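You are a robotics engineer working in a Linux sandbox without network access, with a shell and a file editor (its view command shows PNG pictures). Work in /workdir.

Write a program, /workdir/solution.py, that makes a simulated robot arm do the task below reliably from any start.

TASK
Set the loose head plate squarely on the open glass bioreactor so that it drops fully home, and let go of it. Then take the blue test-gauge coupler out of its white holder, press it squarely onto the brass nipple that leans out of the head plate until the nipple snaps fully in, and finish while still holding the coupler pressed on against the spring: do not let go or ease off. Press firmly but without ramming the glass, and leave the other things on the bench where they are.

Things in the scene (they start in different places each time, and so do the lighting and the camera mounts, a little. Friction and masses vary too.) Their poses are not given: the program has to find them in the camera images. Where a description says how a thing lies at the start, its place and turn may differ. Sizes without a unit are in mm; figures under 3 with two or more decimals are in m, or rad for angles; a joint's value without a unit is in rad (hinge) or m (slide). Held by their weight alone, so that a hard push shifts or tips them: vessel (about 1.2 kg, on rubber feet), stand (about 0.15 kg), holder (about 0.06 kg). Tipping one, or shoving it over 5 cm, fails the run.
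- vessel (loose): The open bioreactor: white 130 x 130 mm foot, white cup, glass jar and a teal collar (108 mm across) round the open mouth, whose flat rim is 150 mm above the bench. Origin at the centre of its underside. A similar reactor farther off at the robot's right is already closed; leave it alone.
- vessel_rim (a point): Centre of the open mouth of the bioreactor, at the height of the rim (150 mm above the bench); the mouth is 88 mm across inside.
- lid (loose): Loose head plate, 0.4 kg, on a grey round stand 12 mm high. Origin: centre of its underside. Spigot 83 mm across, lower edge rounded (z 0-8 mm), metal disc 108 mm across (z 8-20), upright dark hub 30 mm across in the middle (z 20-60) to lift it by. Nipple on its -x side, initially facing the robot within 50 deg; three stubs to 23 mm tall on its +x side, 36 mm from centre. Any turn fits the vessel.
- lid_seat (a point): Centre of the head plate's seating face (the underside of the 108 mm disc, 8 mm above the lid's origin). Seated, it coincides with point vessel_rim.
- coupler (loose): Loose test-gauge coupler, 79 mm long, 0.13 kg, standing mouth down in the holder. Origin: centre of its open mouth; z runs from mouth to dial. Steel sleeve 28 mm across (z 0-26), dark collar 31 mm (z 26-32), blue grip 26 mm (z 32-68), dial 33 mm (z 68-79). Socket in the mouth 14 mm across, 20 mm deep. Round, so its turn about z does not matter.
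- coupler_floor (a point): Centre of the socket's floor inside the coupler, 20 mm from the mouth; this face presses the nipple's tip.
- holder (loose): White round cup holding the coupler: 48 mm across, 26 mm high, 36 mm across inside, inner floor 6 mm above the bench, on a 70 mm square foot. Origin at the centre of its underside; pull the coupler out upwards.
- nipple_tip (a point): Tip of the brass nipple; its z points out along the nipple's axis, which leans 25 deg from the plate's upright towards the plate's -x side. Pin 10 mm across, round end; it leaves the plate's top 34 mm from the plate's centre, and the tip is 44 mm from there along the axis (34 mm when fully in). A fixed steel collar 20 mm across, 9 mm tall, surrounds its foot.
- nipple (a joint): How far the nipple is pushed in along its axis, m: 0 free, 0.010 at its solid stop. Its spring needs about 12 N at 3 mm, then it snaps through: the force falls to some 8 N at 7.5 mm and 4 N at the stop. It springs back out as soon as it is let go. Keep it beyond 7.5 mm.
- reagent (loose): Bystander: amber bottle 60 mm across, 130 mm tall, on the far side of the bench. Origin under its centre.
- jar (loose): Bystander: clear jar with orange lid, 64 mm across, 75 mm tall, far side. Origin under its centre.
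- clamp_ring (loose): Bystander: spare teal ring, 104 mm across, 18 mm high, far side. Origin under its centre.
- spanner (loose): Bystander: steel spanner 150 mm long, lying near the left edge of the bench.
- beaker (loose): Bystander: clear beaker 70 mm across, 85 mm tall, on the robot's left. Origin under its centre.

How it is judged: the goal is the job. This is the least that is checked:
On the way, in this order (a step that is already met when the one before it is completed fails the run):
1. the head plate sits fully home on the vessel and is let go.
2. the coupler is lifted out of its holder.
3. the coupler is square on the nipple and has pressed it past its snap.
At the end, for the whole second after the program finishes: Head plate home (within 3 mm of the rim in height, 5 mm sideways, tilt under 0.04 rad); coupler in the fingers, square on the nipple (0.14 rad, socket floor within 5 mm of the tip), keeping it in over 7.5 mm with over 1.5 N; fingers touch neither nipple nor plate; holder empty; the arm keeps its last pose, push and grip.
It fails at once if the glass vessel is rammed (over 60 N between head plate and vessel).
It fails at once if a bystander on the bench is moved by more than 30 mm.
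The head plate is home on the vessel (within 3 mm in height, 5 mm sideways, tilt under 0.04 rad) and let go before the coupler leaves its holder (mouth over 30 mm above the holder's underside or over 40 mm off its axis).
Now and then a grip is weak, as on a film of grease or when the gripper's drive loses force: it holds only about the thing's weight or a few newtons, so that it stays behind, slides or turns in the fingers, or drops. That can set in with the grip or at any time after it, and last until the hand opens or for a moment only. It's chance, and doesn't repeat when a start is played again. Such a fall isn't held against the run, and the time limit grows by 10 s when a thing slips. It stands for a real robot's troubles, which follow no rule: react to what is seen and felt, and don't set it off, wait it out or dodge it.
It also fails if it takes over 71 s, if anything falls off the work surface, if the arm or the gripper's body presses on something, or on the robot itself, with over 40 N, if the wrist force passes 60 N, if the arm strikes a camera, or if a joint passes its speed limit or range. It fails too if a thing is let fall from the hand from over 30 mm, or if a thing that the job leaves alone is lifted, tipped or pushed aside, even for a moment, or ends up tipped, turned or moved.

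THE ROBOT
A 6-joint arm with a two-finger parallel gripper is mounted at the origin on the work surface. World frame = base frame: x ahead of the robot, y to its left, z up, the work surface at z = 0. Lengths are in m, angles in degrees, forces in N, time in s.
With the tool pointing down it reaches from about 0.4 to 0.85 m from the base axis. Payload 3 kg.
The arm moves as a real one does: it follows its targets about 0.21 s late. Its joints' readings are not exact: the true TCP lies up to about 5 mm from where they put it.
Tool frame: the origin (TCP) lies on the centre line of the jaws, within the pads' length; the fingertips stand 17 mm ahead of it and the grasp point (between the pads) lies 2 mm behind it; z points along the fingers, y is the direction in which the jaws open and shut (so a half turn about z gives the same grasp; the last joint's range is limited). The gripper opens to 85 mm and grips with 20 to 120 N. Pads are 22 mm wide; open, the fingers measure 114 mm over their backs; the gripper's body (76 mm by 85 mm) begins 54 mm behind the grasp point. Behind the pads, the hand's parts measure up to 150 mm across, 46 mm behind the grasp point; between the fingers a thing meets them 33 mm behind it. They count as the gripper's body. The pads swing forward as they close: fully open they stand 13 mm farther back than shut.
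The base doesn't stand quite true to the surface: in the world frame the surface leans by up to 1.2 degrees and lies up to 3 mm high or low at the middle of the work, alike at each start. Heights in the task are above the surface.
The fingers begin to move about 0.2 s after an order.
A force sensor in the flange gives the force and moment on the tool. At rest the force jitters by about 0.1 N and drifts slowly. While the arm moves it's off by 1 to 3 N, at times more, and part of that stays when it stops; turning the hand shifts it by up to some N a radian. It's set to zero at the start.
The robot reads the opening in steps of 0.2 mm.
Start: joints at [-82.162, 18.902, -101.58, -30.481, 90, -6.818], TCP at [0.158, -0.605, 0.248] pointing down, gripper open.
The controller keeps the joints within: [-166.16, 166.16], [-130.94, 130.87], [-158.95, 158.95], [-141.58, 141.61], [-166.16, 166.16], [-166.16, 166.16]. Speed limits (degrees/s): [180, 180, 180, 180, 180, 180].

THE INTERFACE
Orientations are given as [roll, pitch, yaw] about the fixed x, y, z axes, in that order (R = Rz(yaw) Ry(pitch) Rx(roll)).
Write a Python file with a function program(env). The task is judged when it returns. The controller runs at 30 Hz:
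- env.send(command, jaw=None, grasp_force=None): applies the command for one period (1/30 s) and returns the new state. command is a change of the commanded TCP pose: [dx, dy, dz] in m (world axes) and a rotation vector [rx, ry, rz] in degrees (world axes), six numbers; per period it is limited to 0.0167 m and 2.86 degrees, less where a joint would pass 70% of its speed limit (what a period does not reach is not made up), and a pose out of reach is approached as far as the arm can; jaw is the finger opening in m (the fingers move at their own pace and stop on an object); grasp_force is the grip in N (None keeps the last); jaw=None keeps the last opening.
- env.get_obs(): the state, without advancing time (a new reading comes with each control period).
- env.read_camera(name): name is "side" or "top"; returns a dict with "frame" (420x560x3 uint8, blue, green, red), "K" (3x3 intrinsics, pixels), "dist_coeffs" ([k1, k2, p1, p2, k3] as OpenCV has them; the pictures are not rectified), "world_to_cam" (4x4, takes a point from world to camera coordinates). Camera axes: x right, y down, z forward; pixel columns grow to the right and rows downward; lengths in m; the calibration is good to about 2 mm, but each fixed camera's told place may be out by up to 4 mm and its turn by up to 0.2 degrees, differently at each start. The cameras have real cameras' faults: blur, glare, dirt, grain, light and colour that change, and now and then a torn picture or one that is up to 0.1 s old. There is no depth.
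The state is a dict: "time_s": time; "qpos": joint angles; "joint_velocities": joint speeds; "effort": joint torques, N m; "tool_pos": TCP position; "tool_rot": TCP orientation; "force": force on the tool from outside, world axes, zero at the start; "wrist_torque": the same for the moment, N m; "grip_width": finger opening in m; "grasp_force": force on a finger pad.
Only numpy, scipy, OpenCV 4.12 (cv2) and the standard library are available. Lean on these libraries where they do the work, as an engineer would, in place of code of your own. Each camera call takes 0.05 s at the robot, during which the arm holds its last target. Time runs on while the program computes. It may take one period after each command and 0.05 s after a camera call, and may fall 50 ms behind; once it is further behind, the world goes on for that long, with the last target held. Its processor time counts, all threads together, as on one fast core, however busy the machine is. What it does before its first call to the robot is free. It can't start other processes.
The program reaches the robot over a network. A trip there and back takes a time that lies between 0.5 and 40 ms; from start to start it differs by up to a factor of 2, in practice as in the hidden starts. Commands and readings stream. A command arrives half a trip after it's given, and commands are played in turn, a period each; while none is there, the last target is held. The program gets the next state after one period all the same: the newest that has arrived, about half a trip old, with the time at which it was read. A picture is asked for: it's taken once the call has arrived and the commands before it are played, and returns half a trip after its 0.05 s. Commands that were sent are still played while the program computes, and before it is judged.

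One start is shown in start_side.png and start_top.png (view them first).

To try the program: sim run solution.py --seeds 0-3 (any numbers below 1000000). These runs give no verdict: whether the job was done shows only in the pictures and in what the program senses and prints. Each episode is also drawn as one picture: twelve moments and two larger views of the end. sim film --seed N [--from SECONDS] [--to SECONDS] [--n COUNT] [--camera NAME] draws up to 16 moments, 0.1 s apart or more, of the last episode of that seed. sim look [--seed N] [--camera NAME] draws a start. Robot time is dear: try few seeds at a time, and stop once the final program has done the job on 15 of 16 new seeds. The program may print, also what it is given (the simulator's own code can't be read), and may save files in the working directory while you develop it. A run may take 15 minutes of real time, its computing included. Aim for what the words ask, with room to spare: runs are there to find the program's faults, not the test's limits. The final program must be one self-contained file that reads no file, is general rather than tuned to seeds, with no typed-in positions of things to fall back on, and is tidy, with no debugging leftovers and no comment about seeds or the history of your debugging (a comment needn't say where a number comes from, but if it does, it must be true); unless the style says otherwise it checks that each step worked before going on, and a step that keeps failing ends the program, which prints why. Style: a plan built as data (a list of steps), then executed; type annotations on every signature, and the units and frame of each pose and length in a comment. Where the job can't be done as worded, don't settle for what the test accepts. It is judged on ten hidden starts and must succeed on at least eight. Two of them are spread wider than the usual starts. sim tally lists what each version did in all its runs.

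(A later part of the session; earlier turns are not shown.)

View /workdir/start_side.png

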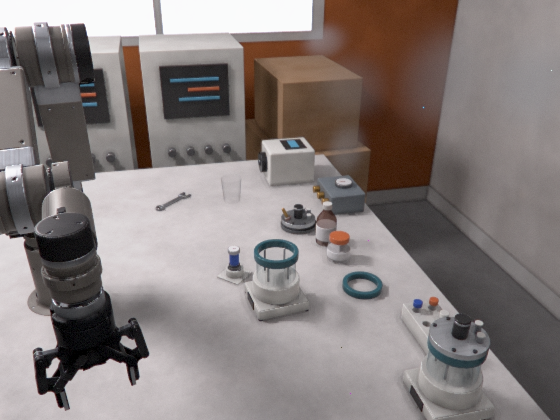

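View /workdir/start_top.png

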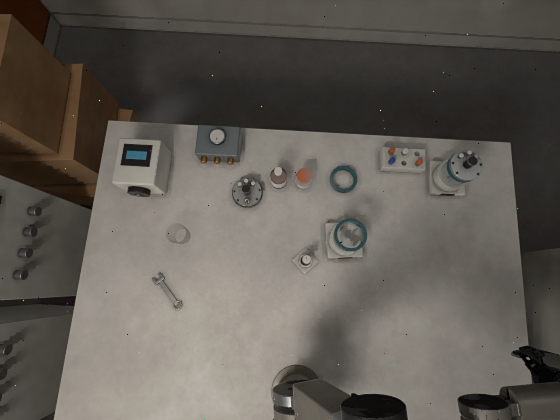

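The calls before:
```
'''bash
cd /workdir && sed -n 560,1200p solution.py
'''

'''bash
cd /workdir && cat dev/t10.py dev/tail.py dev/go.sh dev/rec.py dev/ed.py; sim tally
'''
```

```text
    """Progress from 0 to 1, one value per period; its peak rate is pi/2 times the mean."""
    periods = max(int(np.ceil(duration * RATE)), 6)
    return (1 - np.cos(np.pi * np.arange(1, periods + 1) / periods)) / 2


class Arm:
    """Motion, gripping and sensing."""

    def __init__(self, env: Any) -> None:
        self.env = env
        self.state = env.get_obs()
        self.target = self.pose  # the commanded tool pose
        self.squeeze = 40.0      # the commanded grip, N
        self.bias = np.zeros(6)  # force, N, and moment, N m, read with nothing touched

    @property
    def pose(self) -> Pose:
        """The measured tool pose."""
        R = Rotation.from_euler("xyz", self.state["tool_rot"], degrees=True).as_matrix()
        return Pose(np.array(self.state["tool_pos"]), R)

    @property
    def wrench(self) -> Array:
        """Contact force, N, and its moment about the sensor, N m."""
        return np.append(self.state["force"], self.state["wrist_torque"]) - self.bias

    def command(self, target: Pose, jaw: float | None = None) -> None:
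        change = [*(target.p - self.target.p), *rotvec(target.R @ self.target.R.T)]
        self.state = self.env.send(change, jaw=jaw, grasp_force=self.squeeze)
        self.target = target

    def rest(self, duration: float, jaw: float | None = None) -> Array:
        """Hold still; returns the mean wrench over the second half of the time."""
        readings = []
        for _ in range(round(duration * RATE)):
            self.command(self.target, jaw)
            readings.append(self.wrench)
        return np.mean(readings[len(readings) // 2:], axis=0)

    def settle(self) -> None:
        """Come to rest in free space and zero the force there."""
        self.rest(0.2)
        self.bias = self.bias + self.rest(0.33)

    def follow(self, path: Sequence[Pose]) -> None:
        for index, pose in enumerate(path):
            self.command(pose)
            if np.linalg.norm(self.state["force"]) > BUMP and index > 10:
                self.command(self.target)
                for earlier in path[max(index - 15, 0):index][::-1]:
                    self.command(earlier)
                raise Failure("the hand bumped into something")

    def glide(self, goal: Pose, speed: float = 0.25) -> None:
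        """Move in a straight line; speed is the peak, m/s."""
        start = self.target
        shift, spin = goal.p - start.p, rotvec(goal.R @ start.R.T)
        distance = np.linalg.norm(shift)
        duration = max(np.pi / 2 * distance / speed, np.sqrt(5 * distance), np.linalg.norm(spin) / 40)
        self.follow([start.moved(s * shift).turned(spin, s) for s in eased(duration)])

    def swing(self, goal: Pose) -> None:
        """Move on an arc round the base, turning the wrist the way its joints allow."""
        start, q_start, q_goal = self.target, np.array(self.state["qpos"]), joints_for(goal)
        if q_goal is None:
            raise Failure(f"the place {goal.p.round(3)} is out of reach")
        if (planned := joints_for(start)) is not None:
            q_start = planned
        a, b = (np.array([np.hypot(*e.p[:2]), np.arctan2(e.p[1], e.p[0]), e.p[2]]) for e in (start, goal))
        slack = rotvec(start.R @ orientation_for(q_start).T)

        def between(s: float) -> Pose:
            radius, azimuth, height = a + s * (b - a)
            R = turn(slack, 1 - s) @ orientation_for(q_start + s * (q_goal - q_start))
            return Pose(np.array([radius * np.cos(azimuth), radius * np.sin(azimuth), height]), R)

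        middle, ahead = between(0.495), between(0.505)
        distance = 100 * np.linalg.norm(ahead.p - middle.p)
        spin = 100 * np.linalg.norm(rotvec(ahead.R @ middle.R.T))
        duration = np.pi / 2 * max(distance / 0.42, spin / 78, np.abs(q_goal - q_start).max() / 90, 0.4)
        self.follow([between(s) for s in eased(duration)])

    def travel(self, goal: Pose, height: float) -> None:
        """Rise to a tool height, m, and swing over to above the goal."""
        if self.target.p[2] < height - 0.01:
            self.glide(self.target.at_height(height), 0.3)
        self.swing(goal.at_height(max(height, goal.p[2])))

    def step(self, velocity: Array, side_force: Array, dead_band: float) -> None:
        """One period at a velocity, m/s, slowing down for a sideways force, N, and giving way."""
        excess = max(np.linalg.norm(side_force) - dead_band, 0)
        give = unit(side_force) * min(0.0015 * excess, 0.005) if excess else 0
        self.command(self.target.moved((velocity * max(1 - excess / 3, 0.3) + give) / RATE))

    def touch(self, direction: Array, reach: float, force: float, speed: float = 0.01) -> Array | None:
        """Advance at most `reach`, m, until a force opposes; returns the wrench at rest, if so."""
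        start = self.target.p
        for _ in range(round(3 * reach / speed * RATE) + RATE):
            arrived = (self.target.p - start) @ direction >= reach
            if arrived or -self.wrench[:3] @ direction > force:
                self.command(self.target.moved(-direction * speed * (0 if arrived else 0.1)))
                wrench = self.rest(0.27)
                if -wrench[:3] @ direction > 0.6 * force:
                    return wrench
                if arrived:
                    break
            self.step(speed * direction, across(self.wrench[:3], direction), 1.2)
        return None

    def holds(self, width: float) -> bool:
        """Whether a thing of about this width, m, is between the pads."""
        return 0.5 * width < self.state["grip_width"] < width + 0.008

    def grip(self, width: float, force: float) -> None:
        """Close gently on a thing of this width, m; open and close again if the grip is weak."""
        self.squeeze = force
        for _ in range(3):
            for jaw in np.arange(width + 0.016, width - 0.006, -0.0015):
                self.command(self.target, float(jaw))
            self.rest(0.45, jaw=0.0)
            if not self.holds(width):
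                raise Failure("the fingers did not close on it")
            if self.state["grasp_force"] > force / 2:
                return
            self.rest(0.5, jaw=width + 0.016)
        raise Failure("the grip stays weak")

    def release(self) -> None:
        self.rest(0.5, jaw=OPEN)

    def look(self, camera: str) -> View:
        return View([self.env.read_camera(camera) for _ in range(3)])

    def outline(self) -> Array:
        """Points, m, that enclose the fingers and the hand."""
        pads = self.state["grip_width"] / 2 + 0.01
        boxes = ((0.014, pads, 0.019), (0.026, 0.07, -0.045), (0.045, 0.07, -0.12))  # tool frame, m
        return self.pose.at(np.array([(i * x, j * y, z) for x, y, z in boxes
                                      for i in (-1, 1) for j in (-1, 1)]))


# ---------------------------------------------------------------- the steps

HUB_FORCE = 80.0       # N
COUPLER_FORCE = 60.0   # N
HUB_GRIP = 0.047       # the TCP's height in the plate's frame, m
COUPLER_GRIP = 0.063   # the TCP's height in the coupler's frame, m: the dial is on the pads
BLUE_MIDDLE = 0.050    # the middle of the blue grip in the coupler's frame, m
CLEAR_OF_VESSEL = 0.25  # a TCP height at which hand and plate pass over the open vessel, m
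BACKDROP = 0.06        # how far above its hover the coupler waits while the background is taken, m
CLEAR_OF_PLATE = 0.31  # a TCP height at which the coupler passes over the seated plate, m
HOME_TOLERANCE = 0.0032  # how high a seated plate may look, m
MAX_SLIP = 0.008       # a push goes at most this far past where it should end, m
HOLD_FORCE = 12.0      # N


def grasps(thing: Pose, height: float) -> list[Pose]:
    """The two tool poses that grip an upright thing at a height, m, jaws along its y."""
    return [thing @ Pose(height * Z, turn(Z, yaw) @ DOWN) for yaw in (0, 180)]


def strain(poses: Sequence[Pose]) -> float:
    """A cost, roughly degrees, of taking tool poses in turn: cramped joints, wrist travel."""
    joints = [joints_for(pose) for pose in poses]
    if any(q is None for q in joints):
        return np.inf
    cramp = np.maximum(np.abs(joints)[:, 2:4] - [142, 115], 0).sum(1).max()
    stretch = max(40 - np.abs(joints)[:, 2].min(), 0)
    return float(4 * cramp + 2 * stretch + 0.1 * np.abs(np.diff(joints, axis=0)[:, 5]).sum())


class Job:
    """What is known of the scene, and the actions of the plan."""
    rim: Pose        # centre of the vessel's mouth
    rim_seen: Pose   # the same as the side camera sees it
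    side_eye: Array  # the side camera's place, m
    backdrop: View   # the side view of the nipple without the coupler near it
    plate: Pose      # the plate where it was last found or put
    seat: Pose       # the plate's planned pose on the vessel
    coupler: Pose    # the coupler where it was last found
    pickup: Pose     # the tool's pose at the last grip
    let_go: Pose     # the tool's pose when it let go of the plate
    in_hand: Pose    # the held thing in the tool frame
    aim: Pose        # the tool's pose with the coupler's mouth on the nipple's tip

    def __init__(self, arm: Arm) -> None:
        self.arm = arm

    # ---- looking

    def survey(self) -> None:
        top, side = Cues(self.arm.look("top")), Cues(self.arm.look("side"))
        self.side_eye = side.view.eye
        self.rim, self.rim_seen = find_rim(top, side)
        self.plate = find_plate(top, side, [STAND_HEIGHT], on_stand=True)
        self.coupler = find_coupler(top, side, [self.rim, self.plate])

    def stand_back(self) -> tuple[Cues, Cues]:
        """Swing the open hand out of both cameras' way and look at the bench."""
        arm = self.arm
        arm.release()
        arm.glide(arm.target.moved(-0.04 * arm.target.R[:, 2]))
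        about = turn(Z, np.copysign(72, arm.target.p[1]))
        arm.travel(Pose(about @ (0.5 * X), about @ DOWN), CLEAR_OF_PLATE)
        arm.rest(0.2)
        return Cues(arm.look("top")), Cues(arm.look("side"))

    def see_plate(self, view: View, expected: Pose, axes: Sequence[Array], resting: bool) -> Pose:
        """The plate at the vessel in a side picture, taken to be as far off as the vessel."""
        hand = self.arm.outline()
        patch = (Patch(view, SEATED_PLATE, expected, 5, hidden=hand) if resting
                 else Patch(view, PLATE, expected, 11, hidden=hand))
        share, seen = best_of([
            Patch(view, PLATE, start, 2, under=(COLLAR, self.rim_seen), hidden=hand).refine(start, axes)
            for start in (expected, patch.search(expected)[1])])
        if share < GOOD_FIT:
            raise Failure("the head plate is not to be seen at the vessel")
        collar = Patch(view, COLLAR, self.rim_seen, 3, over=(PLATE, seen), hidden=hand)
        self.rim_seen = collar.refine(self.rim_seen)[1]
        return onto_plane(seen, view.eye, self.rim_seen.p, self.sight_line())

    def sight_line(self) -> Array:
        """The level direction from the side camera to the vessel."""
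        return unit(across(self.rim.p - self.side_eye, Z))

    def off_home(self, seen: Pose) -> Array:
        """How far, m, the side camera sees the plate from its seat."""
        return seen.at(SPIGOT_DEPTH * Z) - self.rim_seen.p

    # ---- the head plate

    def choose_grasp_and_seat(self) -> Pose:
        """Plan to turn the plate so that the nipple is in easy reach and seen side-on."""
        options = []
        for yaw in range(0, 360, 10):
            seat = Pose(self.rim.p - SPIGOT_DEPTH * Z, turn(Z, yaw))
            oblique = np.degrees(np.arcsin(abs(seat.R[:, 0] @ self.sight_line())))
            press = min(strain([near, near.moved(BACKDROP * Z - 0.06 * near.R[:, 2])])
                        for near in grasps(seat @ NIPPLE, COUPLER_GRIP - SOCKET_DEPTH - NIPPLE_TRAVEL))
            for pick, place in zip(grasps(self.plate, HUB_GRIP), grasps(seat, HUB_GRIP)):
                cost = oblique ** 2 / 30 + press + strain([self.arm.target, pick, place])
                options.append((-cost, pick, seat))
        merit, pick, self.seat = best_of(options)
        if not np.isfinite(merit):
            raise Failure("the head plate or the vessel is out of reach")
        return pick

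    def come_down_on(self, grasp: Pose, height: float, feel_for: float = 0.0) -> None:
        """Take the open hand from a TCP height to a grasp, or to just short of what it meets.

        The last stretch is done by touch and goes `feel_for`, m, past the grasp.
        """
        arm, forward = self.arm, grasp.R[:, 2]
        above = grasp.moved(-0.05 * forward)
        arm.command(arm.target, OPEN)
        if np.linalg.norm(arm.target.p - grasp.p) > 0.04:
            arm.travel(above, height)
            if angle(forward, -Z) > 3:
                arm.glide(above)
        arm.glide(grasp.moved(-0.01 * forward))
        arm.settle()
        if arm.touch(forward, 0.01 + feel_for, 3, speed=0.012) is not None:
            arm.glide(arm.target.moved(0.0095 * Z))

    def lift(self, thing: Pose, width: float, force: float) -> None:
        """Grip a thing of this width, m, with this force, N, and ease it off its support."""
        arm = self.arm
        arm.grip(width, force)
        self.pickup = arm.target
        self.in_hand = arm.target.inverse() @ thing
        arm.glide(arm.target.moved(0.035 * Z), 0.09)
        arm.rest(0.2)
        if not arm.holds(width):
            raise Failure("it slipped from the fingers and stayed behind")

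    def require_hold(self, width: float) -> None:
        if not self.arm.holds(width):
            raise Failure("it slipped from the fingers")

    def pick_plate(self) -> None:
        self.come_down_on(self.choose_grasp_and_seat(), CLEAR_OF_VESSEL)
        self.lift(self.plate, HUB_WIDTH, HUB_FORCE)

    def carry_plate(self) -> None:
        """Bring the plate to just above the rim, centred as far as the side camera can tell."""
        arm = self.arm
        arm.travel(self.seat @ self.in_hand.inverse(), CLEAR_OF_VESSEL)
        self.require_hold(HUB_WIDTH)
        arm.glide(arm.target.moved(-0.02 * Z))
        arm.rest(0.3)
        self.require_hold(HUB_WIDTH)
        seen = self.see_plate(arm.look("side"), arm.pose @ self.in_hand, [Z, self.sight_line()], resting=False)
        self.in_hand = arm.pose.inverse() @ seen
        if angle(seen.R[:, 2], Z) > 3:
            arm.glide(Pose(seen.p, self.seat.R) @ seen.inverse() @ arm.target)
        arm.glide(arm.target.moved((SPIGOT_DEPTH + 0.007) * Z - self.off_home(seen)), 0.08)
        self.require_hold(HUB_WIDTH)

    def seat_plate(self) -> None:
        """Lower the plate by touch, here and there, until it is seen or felt to drop in."""
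        arm, sight, landings = self.arm, self.sight_line(), []
        for _ in range(5):
            arm.settle()
            wrench = arm.touch(-Z, 0.03, 6)
            self.require_hold(HUB_WIDTH)
            if wrench is None:
                raise Failure("the head plate did not meet the vessel")
            seen = self.see_plate(arm.look("side"), arm.pose @ self.in_hand, [], resting=True)
            self.in_hand = arm.pose.inverse() @ seen
            off = self.off_home(seen)
            landings.append(arm.pose.p[2])
            dropped = landings[-1] < max(landings) - 0.6 * SPIGOT_DEPTH
            if off[2] < HOME_TOLERANCE * (2 if dropped else 1) and np.linalg.norm(off[:2]) < 0.004:
                return
            # The camera cannot tell near from far, but the moment shows which side has landed.
            moment = wrench[3:] + np.cross(arm.pose.at(SENSOR) - seen.p, wrench[:3])
            step = -np.sign(np.cross(Z, moment) @ sight) * 0.005 * sight - across(off, Z)
            arm.glide(arm.target.moved(0.011 * Z))
            arm.rest(0.2)
            arm.glide(arm.target.moved(step))
        raise Failure("the head plate does not drop into the mouth")

    def release_plate(self) -> None:
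        """Let go, and check that the plate lies home and level."""
        arm = self.arm
        arm.command(arm.target.moved(0.0005 * Z))
        arm.release()
        self.let_go = arm.pose
        arm.glide(arm.target.moved(0.04 * Z), 0.15)
        arm.glide(arm.target.at_height(CLEAR_OF_PLATE))
        seen = self.see_plate(arm.look("side"), self.let_go @ self.in_hand, [Z, X, Y], resting=True)
        if angle(seen.R[:, 2], Z) > 3.5:
            raise Failure("the head plate lies tilted")
        self.measure_plate(seen)

    def measure_plate(self, seen: Pose) -> None:
        """Check and note the seated plate's pose; along the jaws it is where the pads left it."""
        off = self.off_home(seen)
        if off[2] > 1.5 * HOME_TOLERANCE or np.linalg.norm(off[:2]) > 0.005:
            raise Failure("the head plate does not lie home")
        level = Pose(seen.p, turn(Z, rotvec(seen.R @ self.seat.R.T)[2]) @ self.seat.R)
        self.plate = onto_plane(level, self.side_eye, self.let_go.p, self.let_go.R[:, 1])

    def refind_plate(self) -> None:
        """Put the plate down if it is still held, and find where it and the vessel now are."""
        arm = self.arm
        if arm.holds(HUB_WIDTH):
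            arm.glide(arm.target.moved(0.003 * Z))
            arm.settle()
            arm.touch(-Z, 0.25, 5, speed=0.012)
        top, side = self.stand_back()
        self.plate = find_plate(top, side, [STAND_HEIGHT / 2, RIM_HEIGHT], on_stand=False)
        if np.linalg.norm(self.plate.p - self.rim.p) > 0.1:
            self.rim, self.rim_seen = find_rim(top, side)

    # ---- the coupler

    def pick_coupler(self) -> None:
        standing = angle(self.coupler.R[:, 2], Z) < 45
        options = self.upright_grasps() if standing else self.lying_grasps()
        nipple = self.plate @ NIPPLE
        scored = []
        for penalty, pick, coupler in options:
            press = nipple.moved(-0.03 * nipple.R[:, 2]) @ coupler.inverse() @ pick
            hover = press.moved(0.06 * nipple.R[:, 2] + BACKDROP * Z)
            scored.append((-penalty - strain([self.arm.target, pick, hover, press]), pick, coupler))
        merit, pick, coupler = best_of(scored)
        if not np.isfinite(merit):
            raise Failure("the coupler is out of reach")
        self.come_down_on(pick, CLEAR_OF_PLATE, feel_for=0 if standing else 0.015)
        self.lift(coupler, DIAL_WIDTH, COUPLER_FORCE)

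    def upright_grasps(self) -> list[tuple[float, Pose, Pose]]:
        """Penalty, tool pose and coupler pose of grips from above, best clear of the vessel."""
        to_vessel = across(self.rim.p - self.coupler.p, Z)
        crowding = 50 * unit(to_vessel) * (np.linalg.norm(to_vessel) < 0.18)
        turns = [self.coupler.turned(self.coupler.R[:, 2], yaw) for yaw in range(0, 360, 15)]
        return [(abs(coupler.R[:, 1] @ crowding), pick, coupler)
                for coupler in turns for pick in grasps(coupler, COUPLER_GRIP)]

    def lying_grasps(self) -> list[tuple[float, Pose, Pose]]:
        """The same for grips across the blue, best with the hand leaning towards the dial."""
        options = []
        for lean in range(0, 41, 10):
            on_blue = self.coupler @ Pose(BLUE_MIDDLE * Z, turn(Y, 90 - lean))
            behind = on_blue.at(np.outer([0.05, 0.1, 0.15, 0.2], Z))
            crowded = np.linalg.norm(behind[:, :2] - self.rim.p[:2], axis=1).min() < 0.12
            options += [(abs(lean - 30) + 100 * crowded, pick, self.coupler) for pick in grasps(on_blue, 0)]
        return options

    def see_coupler(self) -> Pose | None:
        """The held coupler in the side picture; the pads keep it in their middle plane."""
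        view, tool = self.arm.look("side"), self.arm.pose
        jaws, expected = tool.R[:, 1], tool @ self.in_hand
        patch = Patch(view, COUPLER, expected, 13, hidden=self.arm.outline(), empty=self.backdrop)
        _, rough = patch.search_silhouette(expected, 9)
        share, seen = best_of([patch.refine(rough.moved(back * rough.R[:, 2])) for back in (0.002, 0.007)])
        turned_share, turned = best_of([patch.refine(seen.turned(jaws, swing), [jaws]) for swing in (-15, 15)])
        if turned_share > share + 0.05 and angle(turned.R[:, 2], seen.R[:, 2]) > 6:
            share, seen = turned_share, turned
        seen = onto_plane(seen, view.eye, tool.p, jaws)
        x, _, z = seen.inverse().at(tool.p)
        return seen if share > GOOD_FIT and abs(x) < 0.02 and 0.035 < z < 0.1 else None

    def aim_coupler(self) -> None:
        """Line the coupler up with the nipple until a second look agrees."""
        arm = self.arm
        hover = self.plate @ NIPPLE @ Pose(0.032 * Z, np.eye(3)) @ self.in_hand.inverse()
        arm.travel(hover.moved(BACKDROP * Z), CLEAR_OF_PLATE)
        arm.rest(0.2)
        self.require_hold(DIAL_WIDTH)
        self.backdrop = arm.look("side")
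        self.measure_plate(self.see_plate(self.backdrop, self.plate, [Z], resting=True))
        nipple = self.plate @ NIPPLE
        out, corrected = nipple.R[:, 2], False
        arm.glide(hover)
        for look in range(5):
            arm.rest(0.33)
            self.require_hold(DIAL_WIDTH)
            if (seen := self.see_coupler()) is not None:
                self.in_hand = arm.pose.inverse() @ seen
                miss = np.linalg.norm(across(seen.p - nipple.p, out))
                if corrected and miss < 0.0025 and angle(seen.R[:, 2], out) < 4:
                    self.aim = nipple @ self.in_hand.inverse()
                    return
                corrected = True
            gap = (0.016 if corrected else 0.038) + 0.005 * (look % 2)
            arm.glide(nipple.moved(gap * out) @ self.in_hand.inverse())
        raise Failure("the coupler is not seen to lie still in the fingers")

    def depth(self) -> float:
        """How far, m, the coupler's mouth is past the free nipple's tip."""
        return float((self.aim.p - self.arm.pose.p) @ (self.plate @ NIPPLE).R[:, 2])

    def side_force(self, wrench: Array, inward: Array) -> Array:
        """The sideways force, N, on the coupler's mouth, from the moment, which is less noisy."""
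        lever = (self.arm.pose @ self.in_hand).p - self.arm.pose.at(SENSOR)
        return np.cross(wrench[3:] - np.cross(across(lever, inward), wrench[:3]), inward) / (lever @ inward)

    def advance(self, inward: Array, speed: float) -> float:
        """One period along the nipple, m/s, giving way sideways; returns the axial force, N."""
        friction = 0.2 * abs(self.arm.wrench[:3] @ inward)
        self.arm.step(speed * inward, self.side_force(self.arm.wrench, inward), 0.4 + friction)
        self.require_hold(DIAL_WIDTH)
        return float(-self.arm.wrench[:3] @ inward)

    def enter_socket(self) -> None:
        """Slide the socket over the nipple to its floor; after a miss, back off and try beside."""
        arm, nipple = self.arm, self.plate @ NIPPLE
        inward, sight = -nipple.R[:, 2], unit(across(nipple.p - self.side_eye, nipple.R[:, 2]))
        beside = np.cross(inward, sight)
        # Shifts of the first aim to try, m; the camera is least sure along its line of sight.
        untried = [0.008 * sight, -0.008 * sight, 0.006 * beside, -0.006 * beside]
        first = self.aim
        for _ in range(6):
            arm.glide(self.aim.moved(-0.007 * inward))
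            arm.settle()
            forces, sides = [0.0], [np.zeros(3)]
            while min(forces[-2:]) < 2.5 and self.depth() < SOCKET_DEPTH + MAX_SLIP:
                forces.append(self.advance(inward, 0.014))
                sides.append(self.side_force(arm.wrench, inward))
            depth, side = self.depth(), np.mean(sides[-3:], axis=0)
            if SOCKET_DEPTH * 0.55 < depth < SOCKET_DEPTH + MAX_SLIP:
                self.aim = self.aim.moved((depth - SOCKET_DEPTH) * inward)
                return
            here = self.aim.moved(across(arm.target.p - self.aim.p, inward))
            arm.glide(here.moved(-0.01 * inward), 0.08)
            if depth > SOCKET_DEPTH:
                arm.rest(0.3)
                seen = self.see_coupler()
                if seen is None or (seen.p - (arm.pose @ self.in_hand).p) @ inward < -0.004:
                    raise Failure("the coupler has slid back in the fingers")
            if depth > SOCKET_DEPTH and np.linalg.norm(side) > 0.25:  # it brushed past the pin
                self.aim = here.moved(-0.017 * unit(side))
            elif depth < SOCKET_DEPTH and np.linalg.norm(side) > 1.2:  # the round tip is in the edge
                self.aim = here.moved(0.003 * unit(side))
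            elif untried:
                pick = int(len(untried) == 4 and side @ sight < 0)
                self.aim = first.moved(untried.pop(pick))
        raise Failure("the socket does not find the nipple")

    def press_nipple(self) -> None:
        """Push through the snap to the solid stop, and stay there with a firm force."""
        arm, inward = self.arm, -(self.plate @ NIPPLE).R[:, 2]
        recent, peak, valley, snapped = [0.0] * 3, 0.0, np.inf, False
        while True:
            recent = [*recent[1:], self.advance(inward, 0.004 if snapped else 0.007)]
            force, pushed = float(np.mean(recent)), self.depth() - SOCKET_DEPTH
            if snapped:
                valley = min(valley, force)
                if force > valley + 2.5 and pushed > 0.75 * NIPPLE_TRAVEL:
                    break
            else:
                peak = max(peak, force)
                snapped = peak > 8 and force < peak - 2.5 and pushed > 0.4 * NIPPLE_TRAVEL
            if force > 25:
                raise Failure("the coupler jams before the nipple has snapped in")
            if pushed > (NIPPLE_TRAVEL + 0.004 if snapped else NIPPLE_TRAVEL if peak > 8 else MAX_SLIP):
                raise Failure("the coupler slides in the fingers instead of pressing")
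        stop = self.depth()
        for _ in range(RATE):
            force = self.advance(inward, 0.0004 * (HOLD_FORCE - force))
        force = -arm.rest(0.33)[:3] @ inward
        if force < HOLD_FORCE * 0.6 or abs(self.depth() - stop) > 0.0025:
            raise Failure("the coupler does not stay pressed against the stop")
        print(f"Done: the nipple snapped at {peak:.0f} N and is held at its stop with {force:.0f} N.")

    def refind_coupler(self) -> None:
        """Put the coupler back where it came from if it is still held; otherwise look for it."""
        arm = self.arm
        if arm.holds(DIAL_WIDTH):
            if np.linalg.norm(arm.target.p - self.pickup.p) > 0.05:
                arm.travel(self.pickup, CLEAR_OF_PLATE)
            arm.glide(self.pickup.moved(0.03 * Z))
            arm.settle()
            landed = arm.holds(DIAL_WIDTH) and arm.touch(-Z, 0.042, 2.5, speed=0.014) is not None
            if landed and arm.pose.p[2] < self.pickup.p[2] + 0.005:
                arm.release()
                return
        top, side = self.stand_back()
        self.coupler = find_lying_coupler(top, side) or find_coupler(top, side, [self.rim])

    def withdraw_coupler(self) -> None:
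        """Pull the coupler straight off the nipple and put it back, to be gripped afresh."""
        out = (self.plate @ NIPPLE).R[:, 2]
        self.arm.glide(self.arm.target.moved((max(self.depth(), 0) + 0.02) * out), 0.08)
        self.refind_coupler()


# ---------------------------------------------------------------- the plan

Action = Callable[[Job], None]


@dataclass(frozen=True)
class Step:
    name: str
    action: Action                # raises Failure unless it worked
    remedy: Action | None = None  # run after a failure
    resume: Action | None = None  # where the plan goes on after a failure; by default here


TRIES = 3
PLAN = [
    Step("survey the bench", Job.survey),
    Step("pick up the head plate", Job.pick_plate, Job.refind_plate),
    Step("carry the head plate", Job.carry_plate, Job.refind_plate, Job.pick_plate),
    Step("seat the head plate", Job.seat_plate, Job.refind_plate, Job.pick_plate),
    Step("let go of the head plate", Job.release_plate, Job.refind_plate, Job.pick_plate),
    Step("pick up the coupler", Job.pick_coupler, Job.refind_coupler),
    Step("aim the coupler", Job.aim_coupler, Job.refind_coupler, Job.pick_coupler),
    Step("slide it over the nipple", Job.enter_socket, Job.withdraw_coupler, Job.pick_coupler),
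    Step("press the nipple in and hold", Job.press_nipple, Job.withdraw_coupler, Job.pick_coupler),
]


def execute(plan: Sequence[Step], job: Job) -> None:
    actions = [step.action for step in plan]
    failures: Counter[str] = Counter()
    index = 0
    while index < len(plan):
        step = plan[index]
        try:
            step.action(job)
            index += 1
        except Failure as failure:
            failures[step.name] += 1
            print(f"Could not {step.name}: {failure}.")
            if failures[step.name] == TRIES:
                raise Failure(f"could not {step.name} in {TRIES} tries") from failure
            if step.remedy:
                step.remedy(job)
            index = actions.index(step.resume or step.action)


def program(env: Any) -> None:
    try:
        execute(PLAN, Job(Arm(env)))
    except Failure as failure:
        print(f"Giving up: {failure}.")
```

```text
import sys; sys.path.insert(0,'.')
from solution import *
import pickle,time,glob,re
from multiprocessing import Pool
np.set_printoptions(precision=0,suppress=True,linewidth=200)
def surv(d):
    top,side=Cues(View(d['top'][:3])),Cues(View(d['side'][:3]))
    rim=find_rim(top,side)[0]; pl=find_plate(top,side,[.012],True); return rim,pl,find_coupler(top,side,[rim,pl])
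def one(s):
    d=pickle.load(open(f'data/s{s}.pkl','rb')); t=time.process_time()
    try: r=surv(d)
    except Failure as f: return f'{s} FAIL {f}',None
    out=f'{s} {r[0].p*1e3} {r[1].p*1e3} {rotvec(r[1].R)[2]:.0f} {r[2].p*1e3} {time.process_time()-t:.2f}'
    rng=np.random.default_rng(s); T=[]
    for cam in ('top','side'):
        v=View(d[cam][:3])
        for k,n in enumerate(('rim','plate','coupler')):
            c=v.project(r[k].p+(.04*Z if k else 0)); T.append(cv2.resize(cv2.getRectSubPix(v.image,(64,64),c.tolist()),(100,100)).clip(0,255).astype(np.uint8))
            yy,xx=np.mgrid[:420,:560]; a=(.75*np.exp(-((xx-c[0])**2+(yy-c[1])**2)/2/30**2))[...,None]
            e=dict(d); e[cam]=[{**x,'frame':(x['frame']*(1-a)+a*200+rng.normal(0,2,a.shape)*a).clip(0,255).astype(np.uint8)} for x in d[cam]]
            try:
                q=surv(e); err=max(np.linalg.norm(x.p-y.p) for x,y in zip(q,r))*1e3; ye=np.linalg.norm(rotvec(q[1].R@r[1].R.T))
                if err>4 or ye>3: out+=f' | {cam} {n} {err:.0f}mm {ye:.0f}deg'
            except Failure as f: out+=f' | {cam} {n} F:{str(f)[4:12]}'
    return out,np.hstack(T)
S=sorted(int(re.search(r's(\d+)',f[4:])[1]) for f in glob.glob('data/s*.pkl'))
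R=Pool(4).map(one,S)
for o,_ in R: print(o)
T=[t for _,t in R if t is not None]; T+=[T[0]*0]*(-len(T)%3)
cv2.imwrite('/tmp/z.png',np.vstack([np.hstack(T[i:i+3]) for i in range(0,len(T),3)]))

# ======== development wrapper ========
np.set_printoptions(precision=1,suppress=True,linewidth=200)
_E=[None]; _T=[]
def _t(): return _E[0].env.get_obs()['time_s']
def _wrap(step):
    return step
_ex=execute
def _trace(cls,name,fmt):
    f=getattr(cls,name)
    def g(self,*a,**k):
        r=f(self,*a,**k); s=fmt(self,r,*a)
        if s is not None: print('%5.1f %s %s'%(_t(),name,s))
        return r
    setattr(cls,name,g)
def _fit(self,r,*a):
    _T.append((_t(),self.picture.clip(0,255).astype(np.uint8),self.view.project(r[1].at(self.circles[:,:2]))-self.corner,self.usable.astype(np.uint8),r[0],len(self.model),_t()>1.5))
    _E[0].share=r[0]
_trace(Patch,'refine',_fit)
_trace(Job,'see_plate',lambda j,r,*a:'fit %.2f off %s rot %s'%(_E[0].share,j.off_home(r)*1e3,rotvec(r.R@j.seat.R.T)))
_trace(Job,'see_coupler',lambda j,r,*a:'NONE' if r is None else 'w %.1f '%(j.arm.state['grip_width']*1e3)+'fit %.2f innip %s ang %.1f hand %s'%(_E[0].share,(j.plate@NIPPLE).inverse().at(r.p)*1e3,angle(r.R[:,2],(j.plate@NIPPLE).R[:,2]),j.arm.pose.inverse().at(r.p)*1e3))
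_trace(Arm,'touch',lambda a,r,*x:None if r is None else '%s %s at %s'%(r[:3],r[3:]*100,a.pose.p*1e3))
_trace(Job,'side_force',lambda j,r,*x:None)
_trace(Job,'choose_grasp_and_seat',lambda j,r:'rim %s plate %s %s seat %.0f'%(j.rim.p*1e3,j.plate.p*1e3,rotvec(j.plate.R),rotvec(j.seat.R)[2]))
_enter=Job.enter_socket
_prog=program
def program(env):
    env=_E[0]=Rec(env)
    try: _prog(env)
    finally:
        g=np.array([(o['time_s'],o['grasp_force'],o['grip_width'],(j if j is not None else -1)) for c,j,o in env.log]+[(0,0,0,0)]*2)
        weak=(g[:,1]>.5)&(g[:,1]<40)&(np.abs(np.gradient(g[:,2]))<1e-4)
        w=g[weak,0]
        if len(w)>6: print('weak at',np.unique(w.round(0)),'force',np.median(g[weak,1]))
        key=int(abs([r for n,o,r in env.shots if n=='top'][0]['world_to_cam'][0,3])*1e6)
        pickle.dump((env.log,env.shots[:84],_T),open(f'/workdir/data/run_{key}.pkl','wb')); print('KEY',key)

_adv=Job.advance
def _advance(j,inward,speed):
    f=_adv(j,inward,speed); _P.append((_t(),j.depth()*1e3,f,*(j.side_force(j.arm.wrench,inward)@(j.plate@NIPPLE).R)[:2],*((j.arm.pose.p-j.aim.p)@(j.plate@NIPPLE).R*1e3)[:2])); return f
_P=[]; Job.advance=_advance
_prog2=program
def program(env):
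    try: _prog2(env)
    finally:
        if _P:
            P=np.array(_P); i=np.nonzero(P[:,2]>2)[0]
            print('first 2N at depth %.1f, end depth %.1f, max side %.1f, end side'%(P[i[0],1] if len(i) else -99,P[-1,1],np.hypot(P[:,3],P[:,4]).max()),P[-1,3:5],'drift',P[-1,5:],'end t %.1f'%P[-1,0])
#!/bin/bash
cd /workdir; cat solution.py dev/rec.py dev/tail.py $2 > dev/w.py
sim run dev/w.py --seeds $1 > /tmp/o 2>&1
python3 - <<'P'
import re,os
t=open('/tmp/o').read()
for b in re.split(r'(?m)^(?=seed \d+:)',t):
    s=re.match(r'seed (\d+):',b); k=re.search(r'KEY (\d+)',b)
    if s and k: os.rename(f'data/run_{k[1]}.pkl',f'data/r{s[1]}.pkl')
print(re.sub(r'(?m)^\s*(KEY.*|printed:)\n','',t))
P
import pickle,time
class Rec:
    def __init__(s,env): s.env=env; s.log=[]; s.shots=[]; s.marks=[]
    def send(s,c,jaw=None,grasp_force=None):
        o=s.env.send(c,jaw=jaw,grasp_force=grasp_force); s.log.append((list(c),jaw,o)); return o
    def get_obs(s): return s.env.get_obs()
    def read_camera(s,n):
        r=s.env.read_camera(n); s.shots.append((n,s.env.get_obs(),r)); return r
    def save(s):
        key=int(abs([r for n,o,r in s.shots if n=='top'][0]['world_to_cam'][0,3])*1e6)
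        pickle.dump((s.log,s.shots),open(f'/workdir/data/run_{key}.pkl','wb')); print('KEY',key)
s=open('/workdir/solution.py').read()
def rep(a,b):
    global s
    assert s.count(a)>=1,a
    s=s.replace(a,b)
def between(a,b,new):
    global s
    i=s.index(a); j=s.index(b,i); s=s[:i]+new+s[j:]
def save(): open('/workdir/solution.py','w').write(s)
version 1, dev/cap.py: 4 runs, on seeds 0-3; peak wrist force 0 N, highest fall 0 mm, largest shift of a thing to be left alone 0 mm
version 2, dev/cap.py: 37 runs, on seeds 4-15,17,100-123; peak wrist force 0 N, highest fall 0 mm, largest shift of a thing to be left alone 0 mm
version 3, dev/e1.py: 1 runs, on seeds 2; peak wrist force 32 N, highest fall 0 mm, largest shift of a thing to be left alone 0 mm
version 4, dev/w.py: 4 runs, on seeds 0-3; peak wrist force 38 N, highest fall 8 mm, largest shift of a thing to be left alone 0 mm
version 5, dev/w.py: 4 runs, on seeds 0-3; peak wrist force 20 N, highest fall 0 mm, largest shift of a thing to be left alone 0 mm
version 6, dev/w.py: 4 runs, on seeds 1,4-5,11; peak wrist force 22 N, highest fall 0 mm, largest shift of a thing to be left alone 0 mm
version 7, dev/w.py: 8 runs, on seeds 6-10,12-14; peak wrist force 19 N, highest fall 0 mm, largest shift of a thing to be left alone 0 mm
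version 8, dev/w.py: 4 runs, on seeds 1,8-10; peak wrist force 22 N, highest fall 0 mm, largest shift of a thing to be left alone 0 mm
version 9, dev/w.py: 6 runs, on seeds 8,15-19; peak wrist force 16 N, highest fall 0 mm, largest shift of a thing to be left alone 0 mm
The program as it stands hasn't run.
```

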